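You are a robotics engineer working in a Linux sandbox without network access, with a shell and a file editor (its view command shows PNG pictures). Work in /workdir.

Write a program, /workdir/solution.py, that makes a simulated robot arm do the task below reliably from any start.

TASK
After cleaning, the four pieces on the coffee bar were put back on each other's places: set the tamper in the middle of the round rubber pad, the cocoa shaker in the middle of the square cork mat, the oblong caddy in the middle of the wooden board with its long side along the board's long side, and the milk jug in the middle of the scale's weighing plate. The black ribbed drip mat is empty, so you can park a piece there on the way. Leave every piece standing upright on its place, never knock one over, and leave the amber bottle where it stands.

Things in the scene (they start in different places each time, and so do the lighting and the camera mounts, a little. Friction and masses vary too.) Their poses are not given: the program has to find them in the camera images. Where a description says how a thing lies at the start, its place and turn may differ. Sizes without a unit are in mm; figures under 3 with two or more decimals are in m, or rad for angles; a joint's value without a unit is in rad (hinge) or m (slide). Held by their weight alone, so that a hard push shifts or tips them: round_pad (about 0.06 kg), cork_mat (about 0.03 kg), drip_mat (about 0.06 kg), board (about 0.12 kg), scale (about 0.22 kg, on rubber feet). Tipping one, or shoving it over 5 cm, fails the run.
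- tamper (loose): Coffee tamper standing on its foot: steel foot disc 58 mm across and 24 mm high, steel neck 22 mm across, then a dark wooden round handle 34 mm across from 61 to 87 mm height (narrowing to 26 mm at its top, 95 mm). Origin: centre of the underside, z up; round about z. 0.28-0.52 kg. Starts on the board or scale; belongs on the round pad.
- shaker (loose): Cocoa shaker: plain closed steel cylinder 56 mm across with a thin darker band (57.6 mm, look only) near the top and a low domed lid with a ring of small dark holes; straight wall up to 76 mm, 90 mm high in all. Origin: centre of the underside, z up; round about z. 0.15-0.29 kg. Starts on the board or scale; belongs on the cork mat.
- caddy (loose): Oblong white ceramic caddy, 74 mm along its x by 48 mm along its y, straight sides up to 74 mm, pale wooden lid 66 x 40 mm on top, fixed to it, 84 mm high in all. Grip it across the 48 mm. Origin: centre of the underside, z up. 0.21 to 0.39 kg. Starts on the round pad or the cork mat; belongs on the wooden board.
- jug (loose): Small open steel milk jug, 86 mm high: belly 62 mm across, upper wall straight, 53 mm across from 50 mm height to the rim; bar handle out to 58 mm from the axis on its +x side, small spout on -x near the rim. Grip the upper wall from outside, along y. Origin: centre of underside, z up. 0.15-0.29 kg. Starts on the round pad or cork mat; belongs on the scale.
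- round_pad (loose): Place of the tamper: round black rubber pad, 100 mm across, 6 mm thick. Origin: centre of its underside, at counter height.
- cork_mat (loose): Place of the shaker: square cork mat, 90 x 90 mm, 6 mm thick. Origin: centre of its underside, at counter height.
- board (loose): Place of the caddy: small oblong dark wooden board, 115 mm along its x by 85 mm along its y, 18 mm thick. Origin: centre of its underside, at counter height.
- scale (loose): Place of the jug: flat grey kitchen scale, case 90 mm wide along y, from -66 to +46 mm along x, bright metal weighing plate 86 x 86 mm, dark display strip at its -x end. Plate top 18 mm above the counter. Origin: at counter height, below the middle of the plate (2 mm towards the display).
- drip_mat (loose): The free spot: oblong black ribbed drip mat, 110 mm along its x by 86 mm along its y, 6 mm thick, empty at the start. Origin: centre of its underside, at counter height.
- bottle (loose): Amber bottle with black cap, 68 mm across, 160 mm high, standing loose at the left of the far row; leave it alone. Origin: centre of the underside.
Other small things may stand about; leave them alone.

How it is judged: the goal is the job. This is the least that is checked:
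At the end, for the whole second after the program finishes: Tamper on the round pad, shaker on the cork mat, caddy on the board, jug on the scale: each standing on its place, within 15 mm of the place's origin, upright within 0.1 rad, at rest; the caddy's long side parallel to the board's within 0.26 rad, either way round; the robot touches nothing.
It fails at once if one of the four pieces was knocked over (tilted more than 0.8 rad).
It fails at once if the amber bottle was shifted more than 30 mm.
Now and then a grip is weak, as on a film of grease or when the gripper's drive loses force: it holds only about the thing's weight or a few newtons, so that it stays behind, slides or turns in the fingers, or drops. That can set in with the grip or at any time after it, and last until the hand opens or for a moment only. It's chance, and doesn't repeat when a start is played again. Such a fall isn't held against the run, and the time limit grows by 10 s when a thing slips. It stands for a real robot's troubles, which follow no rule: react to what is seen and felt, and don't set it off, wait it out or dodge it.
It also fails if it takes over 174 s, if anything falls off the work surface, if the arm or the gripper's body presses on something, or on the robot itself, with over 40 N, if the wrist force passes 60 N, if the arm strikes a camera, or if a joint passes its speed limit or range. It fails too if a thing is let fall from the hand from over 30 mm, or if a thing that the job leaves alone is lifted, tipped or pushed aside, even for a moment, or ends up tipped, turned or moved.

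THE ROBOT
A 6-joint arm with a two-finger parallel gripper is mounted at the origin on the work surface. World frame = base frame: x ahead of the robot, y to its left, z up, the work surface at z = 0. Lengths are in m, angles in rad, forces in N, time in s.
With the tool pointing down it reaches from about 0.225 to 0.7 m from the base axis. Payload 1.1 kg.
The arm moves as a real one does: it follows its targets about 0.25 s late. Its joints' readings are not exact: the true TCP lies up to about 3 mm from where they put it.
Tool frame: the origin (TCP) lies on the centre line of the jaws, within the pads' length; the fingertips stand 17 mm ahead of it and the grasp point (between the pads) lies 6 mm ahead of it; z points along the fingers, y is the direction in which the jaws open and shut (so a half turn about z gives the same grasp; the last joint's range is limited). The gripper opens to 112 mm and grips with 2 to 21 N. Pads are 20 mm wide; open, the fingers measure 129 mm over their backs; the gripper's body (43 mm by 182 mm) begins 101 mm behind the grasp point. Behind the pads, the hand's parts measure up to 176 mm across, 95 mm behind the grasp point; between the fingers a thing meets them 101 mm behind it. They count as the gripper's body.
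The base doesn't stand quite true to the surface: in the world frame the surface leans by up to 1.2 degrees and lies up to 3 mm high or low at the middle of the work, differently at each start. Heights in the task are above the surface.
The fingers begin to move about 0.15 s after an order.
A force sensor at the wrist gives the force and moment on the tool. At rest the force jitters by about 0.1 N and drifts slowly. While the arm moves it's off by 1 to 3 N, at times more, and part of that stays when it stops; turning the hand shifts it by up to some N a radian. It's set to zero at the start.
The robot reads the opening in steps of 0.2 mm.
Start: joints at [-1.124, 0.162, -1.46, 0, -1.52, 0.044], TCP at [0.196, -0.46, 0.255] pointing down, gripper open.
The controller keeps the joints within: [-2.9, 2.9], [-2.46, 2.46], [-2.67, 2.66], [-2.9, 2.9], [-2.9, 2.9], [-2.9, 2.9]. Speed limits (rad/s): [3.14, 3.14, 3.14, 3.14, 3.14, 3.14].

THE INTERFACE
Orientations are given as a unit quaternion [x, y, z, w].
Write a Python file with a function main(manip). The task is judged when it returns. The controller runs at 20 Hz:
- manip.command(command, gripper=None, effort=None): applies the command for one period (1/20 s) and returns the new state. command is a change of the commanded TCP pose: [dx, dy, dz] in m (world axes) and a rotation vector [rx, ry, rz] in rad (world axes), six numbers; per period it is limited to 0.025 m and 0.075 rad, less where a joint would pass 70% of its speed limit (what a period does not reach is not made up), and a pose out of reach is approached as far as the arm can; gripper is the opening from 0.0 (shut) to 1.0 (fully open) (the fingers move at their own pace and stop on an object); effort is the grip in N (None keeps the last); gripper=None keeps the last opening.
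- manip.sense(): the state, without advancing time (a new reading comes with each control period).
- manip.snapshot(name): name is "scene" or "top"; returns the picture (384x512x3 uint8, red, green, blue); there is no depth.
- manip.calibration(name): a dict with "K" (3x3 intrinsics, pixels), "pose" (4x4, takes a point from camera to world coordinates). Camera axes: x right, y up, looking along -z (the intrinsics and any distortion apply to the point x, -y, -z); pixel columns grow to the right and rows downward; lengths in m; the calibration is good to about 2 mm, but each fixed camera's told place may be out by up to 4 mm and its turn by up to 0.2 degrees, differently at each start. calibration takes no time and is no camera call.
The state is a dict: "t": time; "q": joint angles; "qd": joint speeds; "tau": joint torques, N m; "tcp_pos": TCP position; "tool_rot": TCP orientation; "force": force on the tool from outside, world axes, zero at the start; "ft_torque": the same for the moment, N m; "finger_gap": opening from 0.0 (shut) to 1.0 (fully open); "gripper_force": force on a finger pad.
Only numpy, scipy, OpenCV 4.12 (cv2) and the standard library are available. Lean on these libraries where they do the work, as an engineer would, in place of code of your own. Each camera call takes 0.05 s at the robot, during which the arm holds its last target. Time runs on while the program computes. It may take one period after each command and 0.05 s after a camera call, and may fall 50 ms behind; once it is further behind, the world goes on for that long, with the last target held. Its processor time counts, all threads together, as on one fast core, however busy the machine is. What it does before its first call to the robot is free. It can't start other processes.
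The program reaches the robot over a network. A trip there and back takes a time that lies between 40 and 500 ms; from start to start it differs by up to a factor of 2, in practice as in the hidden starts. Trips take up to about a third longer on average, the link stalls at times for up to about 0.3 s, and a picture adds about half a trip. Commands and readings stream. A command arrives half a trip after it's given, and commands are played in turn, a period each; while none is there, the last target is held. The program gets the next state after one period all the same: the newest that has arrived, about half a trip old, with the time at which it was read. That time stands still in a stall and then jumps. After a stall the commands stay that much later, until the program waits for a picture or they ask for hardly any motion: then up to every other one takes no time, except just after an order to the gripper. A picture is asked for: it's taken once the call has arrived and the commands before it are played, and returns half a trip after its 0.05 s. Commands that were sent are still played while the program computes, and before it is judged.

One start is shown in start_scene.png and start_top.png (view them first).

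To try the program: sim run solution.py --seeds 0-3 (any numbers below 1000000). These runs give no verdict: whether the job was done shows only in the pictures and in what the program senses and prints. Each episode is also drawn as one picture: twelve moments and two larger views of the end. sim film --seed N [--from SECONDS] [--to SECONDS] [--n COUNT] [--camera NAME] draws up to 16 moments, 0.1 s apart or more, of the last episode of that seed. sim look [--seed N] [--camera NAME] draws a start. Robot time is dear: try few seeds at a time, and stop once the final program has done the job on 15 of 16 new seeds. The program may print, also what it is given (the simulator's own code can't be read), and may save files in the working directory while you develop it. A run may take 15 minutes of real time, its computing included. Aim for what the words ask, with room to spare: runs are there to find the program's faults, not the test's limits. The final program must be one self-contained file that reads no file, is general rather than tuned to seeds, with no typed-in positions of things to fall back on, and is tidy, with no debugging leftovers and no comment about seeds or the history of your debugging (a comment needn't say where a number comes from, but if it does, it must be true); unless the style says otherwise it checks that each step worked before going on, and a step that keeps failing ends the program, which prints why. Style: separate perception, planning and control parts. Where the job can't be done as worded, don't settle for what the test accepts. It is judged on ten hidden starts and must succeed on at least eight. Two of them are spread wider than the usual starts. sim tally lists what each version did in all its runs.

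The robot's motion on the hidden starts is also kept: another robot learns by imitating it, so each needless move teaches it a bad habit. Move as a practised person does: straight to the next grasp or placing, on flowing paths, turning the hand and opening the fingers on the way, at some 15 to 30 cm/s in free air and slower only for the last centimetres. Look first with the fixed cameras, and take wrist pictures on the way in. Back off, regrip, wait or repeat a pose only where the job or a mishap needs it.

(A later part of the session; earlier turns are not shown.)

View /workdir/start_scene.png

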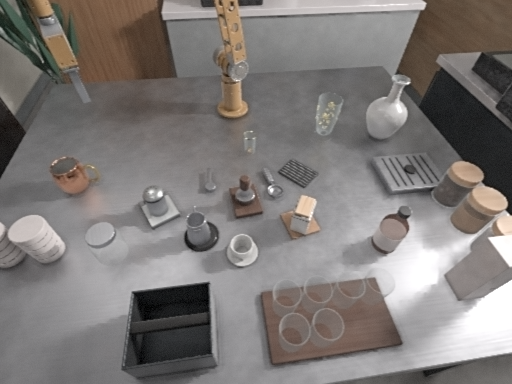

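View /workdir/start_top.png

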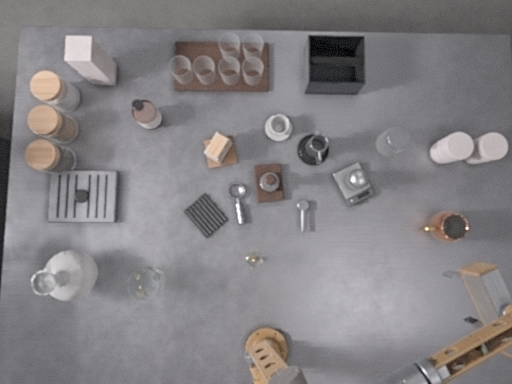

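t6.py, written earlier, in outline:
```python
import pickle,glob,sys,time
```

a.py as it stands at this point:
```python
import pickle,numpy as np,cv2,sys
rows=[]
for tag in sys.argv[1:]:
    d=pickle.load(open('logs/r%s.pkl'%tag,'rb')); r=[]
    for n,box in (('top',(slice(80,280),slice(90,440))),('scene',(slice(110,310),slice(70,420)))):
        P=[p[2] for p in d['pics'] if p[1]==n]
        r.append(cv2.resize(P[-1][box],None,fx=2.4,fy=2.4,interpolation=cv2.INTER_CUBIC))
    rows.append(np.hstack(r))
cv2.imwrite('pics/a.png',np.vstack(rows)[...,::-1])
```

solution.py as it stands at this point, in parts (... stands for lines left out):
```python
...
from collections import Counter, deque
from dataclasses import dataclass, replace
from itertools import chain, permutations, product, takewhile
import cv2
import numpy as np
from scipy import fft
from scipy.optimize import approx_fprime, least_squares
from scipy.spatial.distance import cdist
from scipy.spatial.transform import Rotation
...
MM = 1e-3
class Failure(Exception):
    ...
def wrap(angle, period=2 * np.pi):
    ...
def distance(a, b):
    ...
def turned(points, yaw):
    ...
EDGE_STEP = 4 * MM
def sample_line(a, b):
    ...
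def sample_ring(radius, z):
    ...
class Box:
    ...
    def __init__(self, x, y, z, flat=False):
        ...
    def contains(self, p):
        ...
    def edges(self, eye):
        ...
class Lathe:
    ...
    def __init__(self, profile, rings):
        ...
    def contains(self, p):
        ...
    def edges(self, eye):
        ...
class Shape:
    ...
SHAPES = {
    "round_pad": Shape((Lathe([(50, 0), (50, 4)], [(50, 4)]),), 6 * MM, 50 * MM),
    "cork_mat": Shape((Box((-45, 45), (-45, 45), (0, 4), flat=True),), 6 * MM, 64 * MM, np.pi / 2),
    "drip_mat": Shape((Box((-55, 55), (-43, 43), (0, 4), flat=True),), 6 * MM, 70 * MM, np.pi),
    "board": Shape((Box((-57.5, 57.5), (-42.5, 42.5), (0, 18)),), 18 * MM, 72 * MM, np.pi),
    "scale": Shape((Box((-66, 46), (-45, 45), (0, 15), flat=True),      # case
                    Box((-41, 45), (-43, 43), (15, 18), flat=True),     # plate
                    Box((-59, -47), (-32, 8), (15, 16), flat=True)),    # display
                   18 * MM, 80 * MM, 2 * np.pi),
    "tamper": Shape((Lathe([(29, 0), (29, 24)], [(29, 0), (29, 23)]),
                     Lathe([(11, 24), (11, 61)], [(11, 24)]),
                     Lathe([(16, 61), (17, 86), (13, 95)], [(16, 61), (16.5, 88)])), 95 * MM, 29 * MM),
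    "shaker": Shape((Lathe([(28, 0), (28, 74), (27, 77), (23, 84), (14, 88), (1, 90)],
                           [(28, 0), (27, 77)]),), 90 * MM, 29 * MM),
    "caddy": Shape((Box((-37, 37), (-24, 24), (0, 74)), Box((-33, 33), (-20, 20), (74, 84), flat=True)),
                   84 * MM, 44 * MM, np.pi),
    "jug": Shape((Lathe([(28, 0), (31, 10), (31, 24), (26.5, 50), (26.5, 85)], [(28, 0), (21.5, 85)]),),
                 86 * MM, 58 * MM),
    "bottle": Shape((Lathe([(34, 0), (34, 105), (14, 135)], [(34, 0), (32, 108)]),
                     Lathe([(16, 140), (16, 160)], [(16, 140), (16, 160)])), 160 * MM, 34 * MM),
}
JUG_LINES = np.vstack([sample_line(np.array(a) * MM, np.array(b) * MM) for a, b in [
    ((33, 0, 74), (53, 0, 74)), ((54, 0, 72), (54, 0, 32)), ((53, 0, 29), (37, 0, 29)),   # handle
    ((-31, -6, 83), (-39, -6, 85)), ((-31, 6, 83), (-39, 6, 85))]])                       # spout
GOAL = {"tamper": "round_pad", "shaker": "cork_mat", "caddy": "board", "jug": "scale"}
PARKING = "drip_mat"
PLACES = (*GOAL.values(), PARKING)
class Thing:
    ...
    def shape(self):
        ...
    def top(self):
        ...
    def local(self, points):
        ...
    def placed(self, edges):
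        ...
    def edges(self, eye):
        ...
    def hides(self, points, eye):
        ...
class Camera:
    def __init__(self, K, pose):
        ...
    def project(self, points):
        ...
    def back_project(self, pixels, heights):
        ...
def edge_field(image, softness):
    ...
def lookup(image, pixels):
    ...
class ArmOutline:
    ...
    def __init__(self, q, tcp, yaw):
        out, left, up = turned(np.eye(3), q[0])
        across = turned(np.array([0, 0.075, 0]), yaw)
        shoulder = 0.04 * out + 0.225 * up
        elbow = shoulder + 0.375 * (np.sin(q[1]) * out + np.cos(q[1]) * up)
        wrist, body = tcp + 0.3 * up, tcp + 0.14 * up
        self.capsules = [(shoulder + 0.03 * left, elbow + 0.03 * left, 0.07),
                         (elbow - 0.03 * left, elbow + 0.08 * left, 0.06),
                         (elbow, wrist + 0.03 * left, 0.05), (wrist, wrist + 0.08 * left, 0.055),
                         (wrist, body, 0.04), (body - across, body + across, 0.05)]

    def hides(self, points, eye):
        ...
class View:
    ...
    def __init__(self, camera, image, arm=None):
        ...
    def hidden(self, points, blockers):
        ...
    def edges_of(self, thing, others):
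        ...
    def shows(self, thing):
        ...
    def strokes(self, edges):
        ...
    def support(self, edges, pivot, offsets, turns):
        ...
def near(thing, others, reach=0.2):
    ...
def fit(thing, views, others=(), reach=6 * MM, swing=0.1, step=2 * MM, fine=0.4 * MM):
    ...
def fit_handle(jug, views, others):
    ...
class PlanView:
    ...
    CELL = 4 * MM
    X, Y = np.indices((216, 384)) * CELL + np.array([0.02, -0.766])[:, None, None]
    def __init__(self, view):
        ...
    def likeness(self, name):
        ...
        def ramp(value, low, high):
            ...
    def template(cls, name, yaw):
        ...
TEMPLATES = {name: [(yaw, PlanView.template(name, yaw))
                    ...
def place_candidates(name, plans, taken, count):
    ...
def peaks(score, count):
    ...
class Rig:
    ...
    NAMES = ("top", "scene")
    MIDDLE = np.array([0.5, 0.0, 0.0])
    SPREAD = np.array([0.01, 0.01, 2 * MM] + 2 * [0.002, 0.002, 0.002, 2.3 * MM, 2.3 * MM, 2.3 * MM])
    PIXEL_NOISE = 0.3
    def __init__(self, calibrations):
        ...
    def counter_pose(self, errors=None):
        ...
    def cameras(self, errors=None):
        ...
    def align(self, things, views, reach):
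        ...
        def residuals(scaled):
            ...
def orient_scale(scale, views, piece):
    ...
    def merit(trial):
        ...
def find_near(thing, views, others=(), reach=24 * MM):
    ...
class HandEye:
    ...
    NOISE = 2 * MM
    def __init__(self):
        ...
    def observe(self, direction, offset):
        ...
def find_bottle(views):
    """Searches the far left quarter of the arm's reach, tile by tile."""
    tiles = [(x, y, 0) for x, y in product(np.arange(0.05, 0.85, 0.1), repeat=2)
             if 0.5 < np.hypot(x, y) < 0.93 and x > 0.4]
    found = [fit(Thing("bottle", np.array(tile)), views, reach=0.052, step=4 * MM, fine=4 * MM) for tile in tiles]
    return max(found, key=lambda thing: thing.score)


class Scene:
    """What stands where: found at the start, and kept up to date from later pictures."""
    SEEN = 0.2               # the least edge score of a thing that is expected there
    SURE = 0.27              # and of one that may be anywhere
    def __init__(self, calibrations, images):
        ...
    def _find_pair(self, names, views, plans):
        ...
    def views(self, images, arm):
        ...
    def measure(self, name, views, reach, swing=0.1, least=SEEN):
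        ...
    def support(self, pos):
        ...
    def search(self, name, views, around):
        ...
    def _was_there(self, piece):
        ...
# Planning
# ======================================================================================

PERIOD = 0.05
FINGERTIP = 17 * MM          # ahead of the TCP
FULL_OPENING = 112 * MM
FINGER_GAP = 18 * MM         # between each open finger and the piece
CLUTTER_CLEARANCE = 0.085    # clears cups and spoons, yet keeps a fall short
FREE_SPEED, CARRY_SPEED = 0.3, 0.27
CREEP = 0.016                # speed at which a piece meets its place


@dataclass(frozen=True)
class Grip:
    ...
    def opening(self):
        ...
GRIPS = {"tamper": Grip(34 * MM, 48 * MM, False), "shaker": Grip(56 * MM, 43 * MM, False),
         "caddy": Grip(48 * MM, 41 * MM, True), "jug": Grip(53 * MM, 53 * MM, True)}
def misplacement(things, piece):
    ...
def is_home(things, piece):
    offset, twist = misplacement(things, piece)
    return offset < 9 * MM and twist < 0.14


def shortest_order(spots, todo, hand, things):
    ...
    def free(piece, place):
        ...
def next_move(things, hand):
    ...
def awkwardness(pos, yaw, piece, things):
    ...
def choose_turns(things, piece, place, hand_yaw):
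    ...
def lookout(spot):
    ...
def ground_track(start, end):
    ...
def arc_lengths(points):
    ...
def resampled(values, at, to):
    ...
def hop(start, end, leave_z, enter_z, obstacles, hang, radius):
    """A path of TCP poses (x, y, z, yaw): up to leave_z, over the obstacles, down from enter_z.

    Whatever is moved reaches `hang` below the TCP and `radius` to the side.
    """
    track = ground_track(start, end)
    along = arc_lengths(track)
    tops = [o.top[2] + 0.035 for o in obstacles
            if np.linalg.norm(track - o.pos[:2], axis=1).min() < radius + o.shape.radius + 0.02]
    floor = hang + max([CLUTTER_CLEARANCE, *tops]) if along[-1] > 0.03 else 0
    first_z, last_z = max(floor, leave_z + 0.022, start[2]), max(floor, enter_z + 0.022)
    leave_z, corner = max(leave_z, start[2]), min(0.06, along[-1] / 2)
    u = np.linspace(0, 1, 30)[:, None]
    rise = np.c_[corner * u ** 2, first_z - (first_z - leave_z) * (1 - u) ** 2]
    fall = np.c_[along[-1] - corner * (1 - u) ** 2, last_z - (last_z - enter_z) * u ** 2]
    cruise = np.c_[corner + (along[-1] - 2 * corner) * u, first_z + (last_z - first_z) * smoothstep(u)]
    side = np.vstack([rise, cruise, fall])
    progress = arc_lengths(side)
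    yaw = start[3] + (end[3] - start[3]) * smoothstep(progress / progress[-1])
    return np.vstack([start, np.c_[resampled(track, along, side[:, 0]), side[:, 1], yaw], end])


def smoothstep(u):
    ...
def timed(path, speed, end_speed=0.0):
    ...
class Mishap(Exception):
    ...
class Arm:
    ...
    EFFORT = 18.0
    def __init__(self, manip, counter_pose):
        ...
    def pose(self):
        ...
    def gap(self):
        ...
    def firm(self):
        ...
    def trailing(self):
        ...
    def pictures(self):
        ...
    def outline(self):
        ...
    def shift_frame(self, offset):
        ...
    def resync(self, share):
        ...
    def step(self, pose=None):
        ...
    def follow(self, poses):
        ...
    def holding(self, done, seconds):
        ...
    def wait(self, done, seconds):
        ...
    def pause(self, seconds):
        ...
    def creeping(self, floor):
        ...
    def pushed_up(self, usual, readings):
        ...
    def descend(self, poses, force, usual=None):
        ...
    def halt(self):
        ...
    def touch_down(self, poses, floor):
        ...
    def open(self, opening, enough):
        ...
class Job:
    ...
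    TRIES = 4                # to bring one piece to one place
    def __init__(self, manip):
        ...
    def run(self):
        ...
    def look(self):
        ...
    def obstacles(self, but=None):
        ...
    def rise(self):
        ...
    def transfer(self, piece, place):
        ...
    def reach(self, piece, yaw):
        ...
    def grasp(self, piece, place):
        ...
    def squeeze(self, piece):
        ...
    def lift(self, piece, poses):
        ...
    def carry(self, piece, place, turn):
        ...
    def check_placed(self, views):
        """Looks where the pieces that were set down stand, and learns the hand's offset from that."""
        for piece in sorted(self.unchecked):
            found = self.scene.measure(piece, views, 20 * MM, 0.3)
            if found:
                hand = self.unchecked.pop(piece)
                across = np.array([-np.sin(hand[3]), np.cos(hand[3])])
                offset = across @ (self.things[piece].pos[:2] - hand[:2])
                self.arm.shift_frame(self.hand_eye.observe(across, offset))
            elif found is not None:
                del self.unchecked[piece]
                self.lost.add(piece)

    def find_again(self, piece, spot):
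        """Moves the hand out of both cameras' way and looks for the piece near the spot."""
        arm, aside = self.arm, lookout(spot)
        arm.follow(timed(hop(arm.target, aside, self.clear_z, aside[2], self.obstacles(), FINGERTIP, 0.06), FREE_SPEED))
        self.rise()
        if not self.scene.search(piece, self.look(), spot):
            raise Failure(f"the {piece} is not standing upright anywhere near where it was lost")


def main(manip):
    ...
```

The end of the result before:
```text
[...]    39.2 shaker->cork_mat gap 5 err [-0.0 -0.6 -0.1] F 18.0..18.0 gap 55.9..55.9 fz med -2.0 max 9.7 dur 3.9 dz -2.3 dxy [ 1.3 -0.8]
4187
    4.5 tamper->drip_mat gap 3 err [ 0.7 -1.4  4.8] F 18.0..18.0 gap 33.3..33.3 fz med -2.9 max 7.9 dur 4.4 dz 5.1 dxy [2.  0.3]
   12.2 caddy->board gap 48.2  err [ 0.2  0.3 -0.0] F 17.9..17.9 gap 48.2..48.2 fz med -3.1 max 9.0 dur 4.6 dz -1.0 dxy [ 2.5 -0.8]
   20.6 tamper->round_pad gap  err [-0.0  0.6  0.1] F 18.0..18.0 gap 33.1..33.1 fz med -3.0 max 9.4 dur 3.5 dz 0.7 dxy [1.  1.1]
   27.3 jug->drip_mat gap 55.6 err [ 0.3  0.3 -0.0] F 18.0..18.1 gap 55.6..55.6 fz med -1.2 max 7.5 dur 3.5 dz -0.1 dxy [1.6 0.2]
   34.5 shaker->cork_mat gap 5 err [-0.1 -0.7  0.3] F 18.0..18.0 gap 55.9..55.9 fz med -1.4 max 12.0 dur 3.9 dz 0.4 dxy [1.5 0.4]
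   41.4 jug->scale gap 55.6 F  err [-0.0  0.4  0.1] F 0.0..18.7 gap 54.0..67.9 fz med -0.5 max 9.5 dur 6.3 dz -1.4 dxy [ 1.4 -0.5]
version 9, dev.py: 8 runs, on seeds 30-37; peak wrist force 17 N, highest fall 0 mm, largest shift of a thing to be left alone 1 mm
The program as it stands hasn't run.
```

```bash
cd /workdir; cat > t10.py <<'E'
import pickle,glob
import solution as S
from solution import *
np.set_printoptions(precision=1,suppress=True,linewidth=200)
D=[]
for f in sorted(glob.glob('data/*.pkl')):
    d=pickle.load(open(f,'rb')); D.append(Scene([d[n+'_cal'] for n in Rig.NAMES],[d[n] for n in Rig.NAMES]))
def stat(n):
    E=[];sc_=[]
    for sc in D:
        t=sc.things[n]; a,b=(fit(t,[v],sc.things.values(),.008,.04) for v in sc.first_views); E.append((b.pos-a.pos)[:2]*1e3); sc_.append((a.score,b.score))
    return np.mean(E,0),np.std(E,0),np.abs(E).max(0),np.mean(sc_,0)*100
for n in D[0].things: print(n,*stat(n))
for prof,rings in [
 ([(28,0),(28,74),(27,77),(23,84),(14,88),(1,90)],[(28,0),(27,77),(28.5,67)]),
 ([(28,0),(28,74),(26,79),(23,84),(14,88),(1,90)],[(28,0),(26,79)]),
 ([(28,0),(28,72),(26,75),(23,84),(14,88),(1,90)],[(28,0),(26,75)]),
 ([(28,0),(28,76),(23,84),(14,88),(1,90)],[(28,0),(28,76)]),
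 ([(28,0),(28,76),(23,84),(14,88),(1,90)],[(28,0),(28,72)]),
 ([(28,0),(28,76),(23,84),(14,88),(1,90)],[(28,0),(28,68)]),
 ([(28,0),(28,76),(23,84),(14,88),(1,90)],[(28,0),(28,64),(28,74)]),
 ([(28,0),(28,76),(23,84),(14,88),(1,90)],[(28,2),(28,66),(28,76)]),
 ([(28,0),(28,76),(23,84),(14,88),(1,90)],[(28,0)])]:
    SHAPES['shaker']=Shape((Lathe(prof,rings),),.09,.029); print(rings,*stat('shaker'))
E
python3 t10.py; cat > a.py <<'E'
from t6 import *
r=[]
for tag in ('3318','3097','3195'):
    d=pickle.load(open('logs/r%s.pkl'%tag,'rb')); P=d['pics']; sc=Scene(d['cal'],[P[0][2],P[1][2]])
    th={n:Thing(n,*v) for n,v in d['ev'][-1][4].items()}; print([e[3] for e in d['ev'] if 'shaker' in e[3] or 'cork' in e[3]][-4:])
    r.append(draw(th,sc.views([P[-2][2],P[-1][2]],None)[1:],['shaker'],10,25))
cv2.imwrite('pics/a.png',np.hstack(r)[...,::-1])
E
python3 a.py
```

View /workdir/pics/a.png

```text
board [1.  0.5] [2.3 1.5] [9.  4.8] [55.8 51.9]
drip_mat [-0.1  0.2] [1.6 2.2] [6.3 9.1] [59.8 55.7]
round_pad [ 1.  -0.3] [1.5 1.3] [5.7 3.7] [66.8 68. ]
cork_mat [2.2 0.2] [3.5 2.7] [10.8  6.9] [40.5 42.2]
jug [-0.8  0.3] [1.  0.9] [3.7 2.3] [63.1 47.8]
caddy [-1.8 -0.8] [1.8 1.2] [5.6 4.8] [48.8 46.3]
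scale [-0.1 -0.1] [1.8 1.2] [6.5 4. ] [46.4 52.1]
tamper [0.8 0.1] [2.8 1.7] [7.7 4.6] [46.4 39. ]
shaker [ 0.1 -0.9] [3.3 2.2] [12.3  8.3] [48.6 40.7]
bottle [ 3.8 -0.8] [2.5 2.3] [8.6 5.2] [39.6 40. ]
[(28, 0), (27, 77), (28.5, 67)] [-1.  -0.8] [3.5 2.5] [10.7  7.2] [48.5 40.9]
[(28, 0), (26, 79)] [ 0.6 -1.1] [3.1 2.1] [12.5  6.6] [49.2 40.1]
[(28, 0), (26, 75)] [-1.8 -0.8] [3.1 2.7] [9.8 9.2] [49.4 41.3]
[(28, 0), (28, 76)] [0.  0.3] [4.2 2.4] [12.8  7.6] [47.7 40.6]
[(28, 0), (28, 72)] [-3.3  0.3] [4.8 3.6] [13.5  8.5] [49.1 41.6]
[(28, 0), (28, 68)] [-5.7  0.3] [5.9 3.6] [16.8 12.5] [50.5 41.8]
[(28, 0), (28, 64), (28, 74)] [-4.8  0.2] [4.7 2.8] [12.6  6.9] [49.3 41.5]
[(28, 2), (28, 66), (28, 76)] [-2.6  0.2] [4.7 3. ] [10.7  8.5] [48.3 40.9]
[(28, 0)] [-5.2  0.4] [7.6 4.2] [22.7 10.5] [49.6 38. ]
['   shaker True [1, 1] d [ 2.  -3.2] yaw 0.00 sc 0.41', '   cork_mat True [1, 1] d [-1.2  2. ] yaw -0.01 sc 0.50', 'shaker->cork_mat gap 55.9 F 18.0 f [-0.   0.2  0.3] bias [-0.9 -2.2]', '   shaker True [0, 1] d [ 5.6 -0.8] yaw 0.00 sc 0.33']
['   shaker None [0, 0] d [0. 0.] yaw 0.00 sc 0.00', '   cork_mat True [1, 1] d [-1.2  2.8] yaw 0.03 sc 0.48', 'shaker->cork_mat gap 55.9 F 18.0 f [-0.3 -0.3  0.5] bias [0.3 0.8]', '   shaker True [0, 1] d [ 6. -2.] yaw 0.00 sc 0.51']
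['   shaker None [0, 0] d [0. 0.] yaw 0.00 sc 0.00', '   cork_mat True [1, 1] d [-1.2  0.8] yaw -0.01 sc 0.54', 'shaker->cork_mat gap 55.9 F 18.0 f [-0.3 -0.3  0.6] bias [1.5 0.8]', '   shaker True [0, 1] d [ 4.8 -2.8] yaw 0.00 sc 0.47']
```

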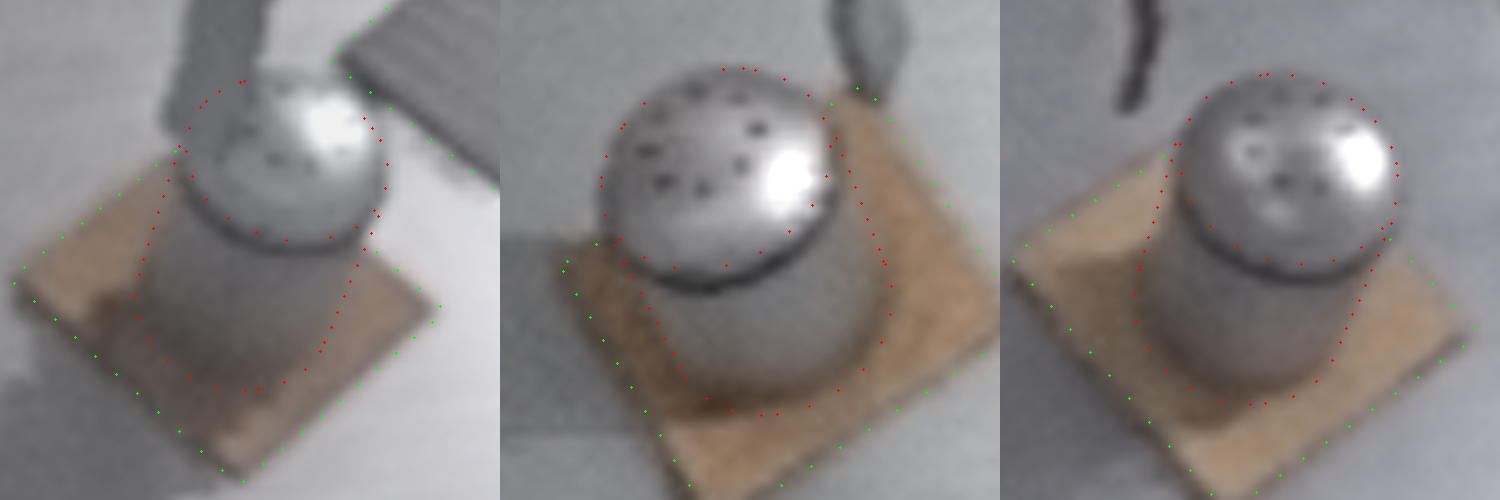

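```bash
cd /workdir; python3 - <<'E'
s=open('solution.py').read()
def rep(a,b):
    global s
    assert s.count(a)==1,(a,s.count(a)); s=s.replace(a,b)
i=s.index("        for piece in sorted(self.unchecked):"); j=s.index("    def find_again(")
s=s[:i]+'''        for piece in sorted(self.unchecked):
            expected = self.things[piece]
            found = self.scene.measure(piece, views, 20 * MM, 0.3)
            if found is None:
                continue
            hand, seen = self.unchecked.pop(piece), self.things[piece]
            one_view = not all(view.shows(expected) for view in views)
            if not found or (one_view and distance(seen.pos, expected.pos) >= TOLERANCE):
                self.lost.add(piece)
            else:
                across = np.array([-np.sin(hand[3]), np.cos(hand[3])])
                self.arm.shift_frame(self.hand_eye.observe(across, across @ (seen.pos[:2] - hand[:2])))

'''+s[j:]
rep("return offset < 9 * MM and","return offset < TOLERANCE and")
rep("CLUTTER_CLEARANCE = ","TOLERANCE = 9 * MM           # a piece further from the middle of its place is set again\nCLUTTER_CLEARANCE = ")
rep("SURE = 0.27 ","SURE = 0.25 ")
rep("    return np.vstack([start, np.c_[resampled(track, along, side[:, 0]), side[:, 1], yaw], end])\n",
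'''    xy = resampled(track, along, side[:, 0])
    xy *= np.minimum(1, reach_at(side[:, 1]) / np.linalg.norm(xy, axis=1))[:, None]
    return np.vstack([start, np.c_[xy, side[:, 1], yaw], end])


def reach_at(z):
    """How far from the base axis the downward-pointing TCP can be at this height."""
    return SHOULDER[0] + np.sqrt(ARM_SPAN ** 2 - (z + WRIST_HEIGHT - SHOULDER[1]) ** 2)
''')
rep('''MM = 1e-3
''','''MM = 1e-3

# The arm's approximate build.
SHOULDER = (0.04, 0.225)     # out from the base axis, and up
UPPER_ARM = 0.375
ARM_SPAN = 0.77              # from shoulder to wrist, with the elbow not quite straight
WRIST_HEIGHT = 0.3           # above the TCP
''')
rep("shoulder = 0.04 * out + 0.225 * up","shoulder = SHOULDER[0] * out + SHOULDER[1] * up")
rep("shoulder + 0.375 *","shoulder + UPPER_ARM *")
rep("tcp + 0.3 * up","tcp + WRIST_HEIGHT * up")
open('solution.py','w').write(s)
E
cat solution.py; awk 'length>120' solution.py
```

```text
"""Puts the tamper, the shaker, the caddy and the jug back on their places on the coffee bar.

Perception matches the known shapes' edges against both fixed cameras, planning chooses the order
of the moves, the turns of the hand and the paths, and control plays them while it watches the grip
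and the wrist force. All poses are in the counter's frame, in metres and radians.
"""
from collections import Counter, deque
from dataclasses import dataclass, replace
from itertools import chain, permutations, product, takewhile

import cv2
import numpy as np
from scipy import fft
from scipy.optimize import approx_fprime, least_squares
from scipy.spatial.distance import cdist
from scipy.spatial.transform import Rotation

cv2.setNumThreads(1)
MM = 1e-3

# The arm's approximate build.
SHOULDER = (0.04, 0.225)     # out from the base axis, and up
UPPER_ARM = 0.375
ARM_SPAN = 0.77              # from shoulder to wrist, with the elbow not quite straight
WRIST_HEIGHT = 0.3           # above the TCP


class Failure(Exception):
    """A step that cannot be made to work; the message says why."""


def wrap(angle, period=2 * np.pi):
    return (angle + period / 2) % period - period / 2


def distance(a, b):
    """Seen from above."""
    return np.hypot(a[0] - b[0], a[1] - b[1])


def turned(points, yaw):
    """Points (..., 3) turned about z; yaw broadcasts against the leading axes."""
    c, s = np.cos(yaw), np.sin(yaw)
    x, y = points[..., 0], points[..., 1]
    return np.stack(np.broadcast_arrays(c * x - s * y, s * x + c * y, points[..., 2]), axis=-1)


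# ======================================================================================
# Shapes
# ======================================================================================

EDGE_STEP = 4 * MM


def sample_line(a, b):
    """Points along a straight edge, each with the edge's direction."""
    a, b = np.array(a, float), np.array(b, float)
    length = np.linalg.norm(b - a)
    n = max(1, round(length / EDGE_STEP))
    points = a + (b - a) * ((np.arange(n) + 0.5) / n)[:, None]
    return np.hstack([points, np.tile((b - a) / length, (n, 1))])


def sample_ring(radius, z):
    a = np.linspace(0, 2 * np.pi, round(2 * np.pi * radius / EDGE_STEP), endpoint=False)
    return np.c_[radius * np.cos(a), radius * np.sin(a), z + 0 * a, -np.sin(a), np.cos(a), 0 * a]


class Box:
    """An upright box, sizes in mm; a flat one shows only its top outline."""

    def __init__(self, x, y, z, flat=False):
        self.low, self.high = np.array([x, y, z], float).T * MM
        (x0, y0, z0), (x1, y1, z1) = self.low, self.high
        corners = [(x0, y0), (x1, y0), (x1, y1), (x0, y1)]
        sides = list(zip(corners, corners[1:] + corners[:1]))
        lines = [((*a, z), (*b, z)) for a, b in sides for z in ([z1] if flat else [z0, z1])]
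        lines += [] if flat else [((*a, z0), (*a, z1)) for a in corners]
        self.samples = np.vstack([sample_line(*line) for line in lines])

    def contains(self, p):
        return np.all((p > self.low + 0.3 * MM) & (p < self.high - 0.3 * MM), axis=-1)

    def edges(self, eye):
        return self.samples


class Lathe:
    """A solid of revolution; its profile and the rings it shows are (radius, height) in mm."""

    def __init__(self, profile, rings):
        self.r, self.z = np.array(profile, float).T * MM
        self.rings = [sample_ring(r * MM, z * MM) for r, z in rings]

    def contains(self, p):
        radius = np.interp(p[..., 2], self.z, self.r, left=0, right=0)
        return np.hypot(p[..., 0], p[..., 1]) < radius - 0.5 * MM

    def edges(self, eye):
        """The rings, and the outline as seen from the eye."""
        parts = list(self.rings)
        bearing, distance = np.arctan2(eye[1], eye[0]), np.hypot(eye[0], eye[1]) + 1e-9
        for r0, r1, z0, z1 in zip(self.r, self.r[1:], self.z, self.z[1:]):
            grazing = (r0 + (r1 - r0) / (z1 - z0) * (eye[2] - z0)) / distance
            if abs(grazing) < 1 and distance > 0.15 * eye[2]:
                for a in bearing + np.array([-1, 1]) * np.arccos(grazing):
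                    c, s = np.cos(a), np.sin(a)
                    parts.append(sample_line((r0 * c, r0 * s, z0), (r1 * c, r1 * s, z1)))
        return np.vstack(parts)


@dataclass(frozen=True)
class Shape:
    solids: tuple
    height: float
    radius: float            # of the circle that holds it, seen from above
    period: float = 0.0      # the turn after which its solids look the same; 0 if round


SHAPES = {
    "round_pad": Shape((Lathe([(50, 0), (50, 4)], [(50, 4)]),), 6 * MM, 50 * MM),
    "cork_mat": Shape((Box((-45, 45), (-45, 45), (0, 4), flat=True),), 6 * MM, 64 * MM, np.pi / 2),
    "drip_mat": Shape((Box((-55, 55), (-43, 43), (0, 4), flat=True),), 6 * MM, 70 * MM, np.pi),
    "board": Shape((Box((-57.5, 57.5), (-42.5, 42.5), (0, 18)),), 18 * MM, 72 * MM, np.pi),
    "scale": Shape((Box((-66, 46), (-45, 45), (0, 15), flat=True),      # case
                    Box((-41, 45), (-43, 43), (15, 18), flat=True),     # plate
                    Box((-59, -47), (-32, 8), (15, 16), flat=True)),    # display
                   18 * MM, 80 * MM, 2 * np.pi),
    "tamper": Shape((Lathe([(29, 0), (29, 24)], [(29, 0), (29, 23)]),
                     Lathe([(11, 24), (11, 61)], [(11, 24)]),
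                     Lathe([(16, 61), (17, 86), (13, 95)], [(16, 61), (16.5, 88)])), 95 * MM, 29 * MM),
    "shaker": Shape((Lathe([(28, 0), (28, 74), (27, 77), (23, 84), (14, 88), (1, 90)],
                           [(28, 0), (27, 77)]),), 90 * MM, 29 * MM),
    "caddy": Shape((Box((-37, 37), (-24, 24), (0, 74)), Box((-33, 33), (-20, 20), (74, 84), flat=True)),
                   84 * MM, 44 * MM, np.pi),
    "jug": Shape((Lathe([(28, 0), (31, 10), (31, 24), (26.5, 50), (26.5, 85)], [(28, 0), (21.5, 85)]),),
                 86 * MM, 58 * MM),
    "bottle": Shape((Lathe([(34, 0), (34, 105), (14, 135)], [(34, 0), (32, 108)]),
                     Lathe([(16, 140), (16, 160)], [(16, 140), (16, 160)])), 160 * MM, 34 * MM),
}
JUG_LINES = np.vstack([sample_line(np.array(a) * MM, np.array(b) * MM) for a, b in [
    ((33, 0, 74), (53, 0, 74)), ((54, 0, 72), (54, 0, 32)), ((53, 0, 29), (37, 0, 29)),   # handle
    ((-31, -6, 83), (-39, -6, 85)), ((-31, 6, 83), (-39, 6, 85))]])                       # spout

GOAL = {"tamper": "round_pad", "shaker": "cork_mat", "caddy": "board", "jug": "scale"}
PARKING = "drip_mat"
PLACES = (*GOAL.values(), PARKING)


@dataclass(frozen=True)
class Thing:
    """A shape standing in the counter's frame; pos is the middle of its underside."""
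    name: str
    pos: np.ndarray
    yaw: float = 0.0
    score: float = 0.0       # how well its edges were seen

    @property
    def shape(self):
        return SHAPES[self.name]

    @property
    def top(self):
        return self.pos + [0, 0, self.shape.height]

    def local(self, points):
        return turned(points - self.pos, -self.yaw)

    def placed(self, edges):
        return np.hstack([turned(edges[:, :3], self.yaw) + self.pos, turned(edges[:, 3:], self.yaw)])

    def edges(self, eye):
        return self.placed(np.vstack([s.edges(self.local(eye)) for s in self.shape.solids]))

    def hides(self, points, eye):
        """Which of the points lie behind this thing, seen from the eye."""
        points, eye = self.local(points), self.local(eye)
        rise = np.arange(2 * MM, self.shape.height - points[:, 2].min(), 3 * MM)
        slope = (eye - points) / (eye[2] - points[:, 2:])
        rays = points[:, None] + slope[:, None] * rise[:, None]
        return np.any([s.contains(rays).any(axis=1) for s in self.shape.solids], axis=0)


# ======================================================================================
# Perception
# ======================================================================================

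class Camera:
    def __init__(self, K, pose):
        self.K, self.pose = np.array(K), np.array(pose)
        self.eye = self.pose[:3, 3]
        to_camera = np.diag([1, -1, -1]) @ np.linalg.inv(self.pose)[:3]
        self.matrix = np.vstack([self.K[:2] @ to_camera, np.zeros(4), to_camera[2]])

    def project(self, points):
        flat = np.ascontiguousarray(points, np.float32).reshape(-1, 1, 3)
        return cv2.perspectiveTransform(flat, self.matrix)[:, 0, :2].reshape(*points.shape[:-1], 2)

    def back_project(self, pixels, heights):
        rays = np.c_[pixels, np.ones(len(pixels))] @ np.linalg.inv(self.matrix[[0, 1, 3], :3]).T
        return self.eye + rays * ((heights - self.eye[2]) / rays[:, 2])[:, None]


def edge_field(image, softness):
    """Edges as (cos 2a, sin 2a) of their normal's angle, scaled by a contrast between 0 and 1."""
    image = image.astype(np.float32)
    grey = image.mean(axis=2)
    level = cv2.blur(grey, (15, 15)) + 15
    xx = xy = yy = 0
    for channel, sigma in ((grey, 0.7), (image[..., 0] - image[..., 2], 0.9)):
        channel = cv2.GaussianBlur(channel, (0, 0), sigma)
        gx, gy = (cv2.Scharr(channel, cv2.CV_32F, *d) / (32 * level) for d in ((1, 0), (0, 1)))
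        xx, xy, yy = xx + gx * gx, xy + gx * gy, yy + gy * gy
    strength = np.sqrt(xx + yy) + 1e-6
    return np.dstack([xx - yy, 2 * xy]) / (strength * (strength + softness))[..., None]


def lookup(image, pixels):
    pixels = np.ascontiguousarray(pixels, np.float32)
    return cv2.remap(image, pixels, None, cv2.INTER_LINEAR)


class ArmOutline:
    """Generous capsules around the arm, to tell which parts of a picture it may cover."""

    def __init__(self, q, tcp, yaw):
        out, left, up = turned(np.eye(3), q[0])
        across = turned(np.array([0, 0.075, 0]), yaw)
        shoulder = SHOULDER[0] * out + SHOULDER[1] * up
        elbow = shoulder + UPPER_ARM * (np.sin(q[1]) * out + np.cos(q[1]) * up)
        wrist, body = tcp + WRIST_HEIGHT * up, tcp + 0.14 * up
        self.capsules = [(shoulder + 0.03 * left, elbow + 0.03 * left, 0.07),
                         (elbow - 0.03 * left, elbow + 0.08 * left, 0.06),
                         (elbow, wrist + 0.03 * left, 0.05), (wrist, wrist + 0.08 * left, 0.055),
                         (wrist, body, 0.04), (body - across, body + across, 0.05)]

    def hides(self, points, eye):
        rays = points - eye
        rays /= np.linalg.norm(rays, axis=1, keepdims=True)
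        hidden = np.zeros(len(points), bool)
        for a, b, radius in self.capsules:
            beads = np.linspace(a, b, 2 + int(2 * np.linalg.norm(b - a) / radius)) - eye
            hidden |= ((beads ** 2).sum(axis=1) - (rays @ beads.T) ** 2 < radius ** 2).any(axis=1)
        return hidden


class View:
    """One picture, prepared for matching edges of shapes against it."""

    def __init__(self, camera, image, arm=None):
        self.camera, self.image, self.arm = camera, image, arm
        self.field = edge_field(image, 0.06)

    def hidden(self, points, blockers):
        blockers = [*blockers, self.arm] if self.arm else blockers
        return np.any([b.hides(points, self.camera.eye) for b in blockers], axis=0)

    def edges_of(self, thing, others):
        edges = thing.edges(self.camera.eye)
        return edges[~self.hidden(edges[:, :3], [thing, *near(thing, others)])]

    def shows(self, thing):
        """Whether the arm leaves most of the thing in sight."""
        return self.arm is None or self.arm.hides(thing.edges(self.camera.eye)[:, :3],
                                                  self.camera.eye).mean() < 0.25

    def strokes(self, edges):
        """Where the edge samples lie in the picture, and their extent there as complex numbers."""
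        pixels = self.camera.project(edges[:, :3])
        return pixels, (self.camera.project(edges[:, :3] + EDGE_STEP * edges[:, 3:]) - pixels) @ [1, 1j]

    def support(self, edges, pivot, offsets, turns):
        """Summed edge contrast for each turn and shift (x, y), and the edges' length in pixels."""
        points = turned(edges[:, :3] - pivot, turns[:, None]) + pivot
        steps = [turned(edges[:, 3:], turns[:, None]), (1, 0, 0), (0, 1, 0)]
        pixels = self.camera.project(points)
        along, per_x, per_y = ((self.camera.project(points + MM * np.array(step)) - pixels) / MM
                               for step in steps)
        along = EDGE_STEP * (along[..., 0] + 1j * along[..., 1])
        normal = (-along ** 2 / (np.abs(along) + 1e-9)).astype(np.complex64).view(np.float32)
        offsets = np.float32(offsets)[:, None]
        pixels, per_x, per_y = (a.reshape(len(turns), 1, 1, -1) for a in (pixels, per_x, per_y))
        shifted = pixels + per_x * offsets[:, None] + per_y * offsets
        seen = lookup(self.field, shifted.reshape(-1, len(edges), 2)).reshape(shifted.shape)
        return np.einsum("txyn,tn->txy", seen, normal), np.abs(along).sum(axis=1)[:, None, None]


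def near(thing, others, reach=0.2):
    return [o for o in others if o.name != thing.name and o.top[2] > thing.pos[2] + MM
            and distance(o.pos, thing.pos) < reach]


def fit(thing, views, others=(), reach=6 * MM, swing=0.1, step=2 * MM, fine=0.4 * MM):
    """The pose within reach and swing whose edges the views show best, by finer and finer grids."""
    while True:
        offsets = np.arange(-round(reach / step), round(reach / step) + 1) * step
        turn_step = step / thing.shape.radius
        count = int(np.ceil(swing / turn_step)) if thing.shape.period else 0
        turns = np.arange(-count, count + 1) * turn_step
        total, length = np.zeros((len(turns), len(offsets), len(offsets))), 1e-6
        for view in views:
            edges = view.edges_of(thing, others)
            if len(edges):
                match, seen = view.support(edges, thing.pos, offsets, turns)
                total, length = total + match, length + seen
        score = total / length
        t, x, y = np.unravel_index(score.argmax(), score.shape)
        thing = replace(thing, pos=thing.pos + [offsets[x], offsets[y], 0], yaw=thing.yaw + turns[t],
                        score=score.max())
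        if step <= fine:
            return thing
        reach, swing, step = 1.2 * step, 0.8 * turn_step, 0.4 * step


def fit_handle(jug, views, others):
    """Turns the jug so that its thin handle and its spout lie on lines that nothing else explains."""
    yaws = np.linspace(-np.pi, np.pi, 60, endpoint=False)
    edges = np.vstack([replace(jug, yaw=yaw).placed(JUG_LINES) for yaw in yaws])
    around = [jug, *(o for o in others if o.name != jug.name and distance(o.pos, jug.pos) < 0.16)]
    score = np.zeros(len(yaws))
    for view in views:
        pixels, along = view.strokes(edges)
        known, known_along = view.strokes(np.vstack([view.edges_of(thing, around) for thing in around]))
        parallel = np.cos(2 * (np.angle(along)[:, None] - np.angle(known_along))) > 0.3
        explained = (parallel & (cdist(pixels, known) < 3)).any(axis=1)
        usable = ~explained & ~view.hidden(edges[:, :3], [jug, *near(jug, others)])
        seen = lookup(cv2.GaussianBlur(view.field, (0, 0), 0.6), pixels[None])[0] @ [1, 1j]
< truncated lines 328-751 >
...limits on speed, acceleration and turning."""
    given = arc_lengths(path[:, :3])
    s, ds = np.linspace(0, given[-1], max(5, int(given[-1] / (2 * MM))), retstep=True)
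    poses = resampled(path, given, s)
    slope = np.gradient(poses, ds, axis=0)
    bend = np.linalg.norm(np.gradient(slope[:, :3], ds, axis=0), axis=1)
    stretched = np.interp(np.hypot(poses[:, 0], poses[:, 1]), [0.66, 0.72, 0.76], [speed, 0.17, 0.08])
    v = np.min([stretched, np.sqrt(1.2 / (bend + 1e-6)), 1.3 / (np.abs(slope[:, 3]) + 1e-6)], axis=0)
    v = np.minimum(v, 0.018 + s / 0.16)     # a sharp start from rest would swing the tool sideways
    v[0], v[-1] = 0, end_speed
    v = np.sqrt(np.minimum.accumulate(v ** 2 - 2 * 0.7 * s) + 2 * 0.7 * s + 1e-12)
    v = np.sqrt(np.minimum.accumulate((v ** 2 + 2 * 0.5 * s)[::-1])[::-1] - 2 * 0.5 * s + 1e-12)
    t = np.r_[0, np.cumsum(2 * ds / (v[1:] + v[:-1]))]
    return resampled(poses, t, np.linspace(0, t[-1], int(np.ceil(t[-1] / PERIOD)) + 1)[1:])


# ======================================================================================
# Control
# ======================================================================================

class Mishap(Exception):
    """A move went wrong in a way that a new look and a new grasp can mend."""


class Arm:
    """Streams poses (x, y, z, yaw) of the downward-pointing tool, and works the fingers."""
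    EFFORT = 18.0

    def __init__(self, manip, counter_pose):
        self.manip, self.frame = manip, counter_pose
        self.lean = Rotation.from_matrix(counter_pose[:3, :3])
        self.state = manip.command(np.zeros(6))
        self.target = self.pose
        self.opening = FULL_OPENING
        self.held_width = None
        self.upward = deque([self.state["force"][2]], maxlen=24)
        level = self.lean * Rotation.from_euler("xz", [np.pi, self.target[3]])
        self.tilt = (level * Rotation.from_quat(self.state["tool_rot"]).inv()).as_rotvec()

    @property
    def pose(self):
        pos = self.lean.inv().apply(self.state["tcp_pos"] - self.frame[:3, 3])
        x_axis = (self.lean.inv() * Rotation.from_quat(self.state["tool_rot"])).apply([1, 0, 0])
        bearing = np.arctan2(pos[1], pos[0])
        return np.r_[pos, bearing + wrap(np.arctan2(x_axis[1], x_axis[0]) - bearing)]

    @property
    def gap(self):
        return self.state["finger_gap"] * FULL_OPENING

    @property
    def firm(self):
        return self.state["gripper_force"] > 0.85 * self.EFFORT

    @property
    def trailing(self):
        """How far the tool is still above its target; it grows with the speed of a descent."""
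        return self.pose[2] - self.target[2]

    def pictures(self):
        return [self.manip.snapshot(name) for name in Rig.NAMES]

    def outline(self):
        return ArmOutline(self.state["q"], self.pose[:3], self.pose[3])

    def shift_frame(self, offset):
        """From now on every pose of the tool reads this much further along x and y."""
        self.frame[:3, 3] -= self.lean.apply([*offset, 0])
        self.target[:2] += offset

    def resync(self, share):
        """Commands are relative: at rest, the readings tell where their sum has put the tool."""
        self.target += share * (self.pose - self.target)

    def step(self, pose=None):
        """One period toward the pose; what is left of the tool's tilt is taken out on the way."""
        change = np.clip(np.zeros(4) if pose is None else pose - self.target, -0.07, 0.07)
        change[:3] *= min(1, 0.024 / (np.linalg.norm(change[:3]) + 1e-12))
        levelling, self.tilt = 0.1 * self.tilt, 0.9 * self.tilt
        self.target = self.target + change
        command = np.r_[self.lean.apply(change[:3]), self.lean.apply([0, 0, change[3]]) + levelling]
        before, self.state = self.state, self.manip.command(command, self.opening / FULL_OPENING, self.EFFORT)
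        if self.state["t"] > before["t"]:
            self.upward.append(self.state["force"][2])
        if self.held_width is not None and self.gap < self.held_width - 12 * MM:
            self.held_width = None
            raise Mishap("slipped out of the fingers")

    def follow(self, poses):
        for pose in poses:
            self.step(pose)

    def holding(self, done, seconds):
        """The present target, over and over until done() or for that long."""
        for _ in range(round(seconds / PERIOD)):
            if done():
                return
            yield self.target

    def wait(self, done, seconds):
        self.follow(self.holding(done, seconds))
        return done()

    def pause(self, seconds):
        self.wait(lambda: False, seconds)

    def creeping(self, floor):
        """Targets that sink slowly to the floor, without running away from the tool."""
        while self.target[2] > floor:
            yield from self.holding(lambda: self.trailing < 0.025, 1.0)
            yield self.target - [0, 0, CREEP * PERIOD, 0]

    def pushed_up(self, usual, readings):
        """By how much all of the last few readings of the upward force exceed the usual one."""
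        return min(list(self.upward)[-readings:]) - usual

    def descend(self, poses, force, usual=None):
        """Plays the poses until the tool is pushed up, and tells whether it was.

        The sensor errs while the arm moves, so the faster the descent, the more force it takes.
        """
        for pose in poses:
            self.step(pose)
            level = np.median(self.upward) if usual is None else usual
            if self.pushed_up(level, 2) > force + min(60 * abs(self.trailing), 3.0):
                return True
        return False

    def halt(self):
        """Takes back the part of a descent that the arm has not yet made."""
        stop = self.target + [0, 0, self.trailing, 0]
        while abs(stop[2] - self.target[2]) > 1e-6:
            self.step(stop)

    def touch_down(self, poses, floor):
        """Lowers the held piece until something carries it; tells whether that was felt."""
        usual = np.median(self.upward)
        for _ in range(4):
            if not self.descend(chain(poses, self.creeping(floor), [None] * 12), 2.2, usual):
                return False
            gentle, poses = self.trailing < 0.028, []
            self.halt()
            self.pause(0.1 if gentle else 0.9)   # a hard landing pushes the piece up in the fingers
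            if self.pushed_up(usual, 3) > 2.0:
                return True
        return False

    def open(self, opening, enough):
        self.held_width, self.opening = None, opening
        if not self.wait(lambda: self.gap > enough, 2.0):
            raise Failure("the fingers do not open")


class Job:
    """Runs the moves one after another, checks each, and recovers from mishaps."""
    TRIES = 4                # to bring one piece to one place

    def __init__(self, manip):
        self.scene = Scene([manip.calibration(name) for name in Rig.NAMES],
                           [manip.snapshot(name) for name in Rig.NAMES])
        self.things = self.scene.things
        self.arm = Arm(manip, self.scene.rig.counter_pose())
        self.hand_eye = HandEye()
        self.clear_z = 0.0       # the TCP height at which the fingers are clear of the last piece
        self.unchecked = {}      # pieces not seen since they were set down: the hand's pose then
        self.lost = set()        # pieces that were not seen where they had been set down
        self.tries = Counter()

    def run(self):
        while True:
            if self.lost:
                piece = self.lost.pop()
                self.find_again(piece, self.things[piece].pos)
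            elif move := next_move(self.things, self.arm.target):
                self.transfer(*move)
            elif self.unchecked:
                self.rise()
                self.check_placed(self.look())
                self.lost.update(self.unchecked)
                self.unchecked.clear()
            else:
                return

    def look(self):
        return self.scene.views(self.arm.pictures(), self.arm.outline())

    def obstacles(self, but=None):
        return [thing for thing in self.things.values() if thing.name != but]

    def rise(self):
        arm = self.arm
        if arm.target[2] < self.clear_z:
            above = np.r_[arm.target[:2], self.clear_z + 0.03, arm.target[3]]
            arm.follow(timed(np.array([arm.target, above]), FREE_SPEED))
        arm.wait(lambda: np.linalg.norm(arm.pose[:3] - arm.target[:3]) < 0.02, 1.0)

    def transfer(self, piece, place):
        self.tries[piece, place] += 1
        if self.tries[piece, place] > self.TRIES:
            raise Failure(f"{self.TRIES} tries did not get the {piece} onto the {place}")
        yaw, turn = choose_turns(self.things, piece, place, self.arm.target[3])
        try:
            self.reach(piece, yaw)
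            self.grasp(piece, place)
            self.carry(piece, place, turn)
        except Mishap as mishap:
            print(f"the {piece} {mishap}; looking for it")
            spot = self.arm.pose
            self.arm.open(GRIPS[piece].opening, GRIPS[piece].width + 0.01)
            if self.tries[piece, place] == 1 and distance(spot, self.things[piece].pos) < 0.02:
                self.rise()
                if self.scene.measure(piece, self.look(), 6 * MM, least=Scene.SURE):
                    return      # it only stayed behind
            self.find_again(piece, spot)

    def reach(self, piece, yaw):
        """Brings the open fingers around the piece."""
        arm, thing, grip = self.arm, self.things[piece], GRIPS[piece]
        goal = np.r_[thing.pos + [0, 0, grip.tip + FINGERTIP], yaw]
        enter_z = thing.top[2] + FINGERTIP + 0.02
        poses = timed(hop(arm.target, goal, self.clear_z, enter_z, self.obstacles(), FINGERTIP, 0.06), FREE_SPEED)
        clear = np.argmax(poses[:, 2] > self.clear_z + 0.01) + 6
        arm.follow(poses[:clear])
        arm.opening, self.clear_z = grip.opening, enter_z
        if arm.descend(chain(poses[clear:], arm.holding(lambda: arm.trailing < 0.015, 1.2)), 4.0):
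            arm.halt()
            raise Mishap("was in the way of the fingers")
        if distance(arm.pose, goal) > 8 * MM:
            arm.pause(0.4)
            arm.resync(1.0)
            arm.follow(timed(np.array([arm.target, goal]), 0.05))

    def grasp(self, piece, place):
        """Shuts the fingers on the piece, and looks at the last piece and the next place meanwhile."""
        arm = self.arm
        arm.opening = 0.0
        arm.step()
        views = self.look()
        self.unchecked.pop(piece, None)
        self.check_placed(views)
        self.scene.measure(place, views, 12 * MM)
        self.squeeze(piece)
        arm.resync(max(1 / sum(self.tries.values()), 0.25))

    def squeeze(self, piece):
        """Waits until the jaws have shut, and checks that they hold what they should."""
        arm, width = self.arm, GRIPS[piece].width
        arm.opening = 0.0
        arm.wait(lambda: arm.firm or arm.gap < width / 2, 1.0)
        if abs(arm.gap - width) > 7 * MM:
            raise Mishap("is not between the fingers as expected")
        arm.held_width = arm.gap

    def lift(self, piece, poses):
        """Starts the poses; if the grip gives way this early, takes a new one. Returns the rest."""
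        arm, start, width = self.arm, self.arm.target.copy(), GRIPS[piece].width
        early = np.argmax(poses[:, 2] > start[2] + 0.03)
        for _ in range(self.TRIES):
            arm.follow(takewhile(lambda _: arm.firm, poses[:early]))
            if arm.firm:
                return poses[early:]
            print(f"the grip on the {piece} is weak; gripping again")
            arm.step(start)
            arm.step(start)
            arm.pause(0.6)
            arm.open(width + 0.015, width + 0.008)
            self.squeeze(piece)
        raise Failure(f"the grip on the {piece} stays weak")

    def carry(self, piece, place, turn):
        """Carries the piece over, sets it down by touch and lets go."""
        arm, thing, grip = self.arm, self.things[piece], GRIPS[piece]
        start, seat = arm.target.copy(), self.things[place].top
        ahead, _, rise = turned(thing.pos - arm.pose[:3], -start[3])    # the jaws centre it only across
        seated = np.r_[seat - turned(np.array([ahead, 0, rise]), start[3] + turn), start[3] + turn]
        overlap = thing.shape.height - grip.tip      # a piece that stays behind is cleared straight up
        path = hop(start, seated + [0, 0, 5 * MM, 0], start[2] + overlap + 0.005, seated[2] + 0.045,
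                   self.obstacles(piece), -rise, max(thing.shape.radius, 0.045))
        poses = self.lift(piece, timed(path, CARRY_SPEED, CREEP))
        descent = len(poses) - np.argmax(poses[::-1, 2] > seated[2] + 0.04)
        arm.follow(poses[:descent])
        if not arm.touch_down(poses[descent:], seated[2] - 0.012):
            if arm.pose[2] > seated[2] + 0.01:
                raise Failure(f"the {piece} cannot be lowered onto the {place}")
            print(f"no touch was felt under the {piece}, though it is down at the {place}")
        self.unchecked[piece] = arm.pose - [*self.hand_eye.offset, 0, 0]
        self.things[piece] = Thing(piece, seat, thing.yaw + turn)
        self.clear_z = self.things[piece].top[2] + FINGERTIP + 0.008
        arm.open(grip.opening, grip.width + 0.006)

    def check_placed(self, views):
        """Looks where the pieces that were set down stand, and learns the hand's offset from that."""
        for piece in sorted(self.unchecked):
            expected = self.things[piece]
            found = self.scene.measure(piece, views, 20 * MM, 0.3)
            if found is None:
                continue
            hand, seen = self.unchecked.pop(piece), self.things[piece]
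            one_view = not all(view.shows(expected) for view in views)
            if not found or (one_view and distance(seen.pos, expected.pos) >= TOLERANCE):
                self.lost.add(piece)
            else:
                across = np.array([-np.sin(hand[3]), np.cos(hand[3])])
                self.arm.shift_frame(self.hand_eye.observe(across, across @ (seen.pos[:2] - hand[:2])))

    def find_again(self, piece, spot):
        """Moves the hand out of both cameras' way and looks for the piece near the spot."""
        arm, aside = self.arm, lookout(spot)
        arm.follow(timed(hop(arm.target, aside, self.clear_z, aside[2], self.obstacles(), FINGERTIP, 0.06), FREE_SPEED))
        self.rise()
        if not self.scene.search(piece, self.look(), spot):
            raise Failure(f"the {piece} is not standing upright anywhere near where it was lost")


def main(manip):
    try:
        job = Job(manip)
        job.run()
    except Failure as failure:
        print(f"stopped: {failure}")
        return
    print("done; off the middle by: " + ", ".join(
        f"{piece} {misplacement(job.things, piece)[0] / MM:.1f} mm" for piece in GOAL))
```

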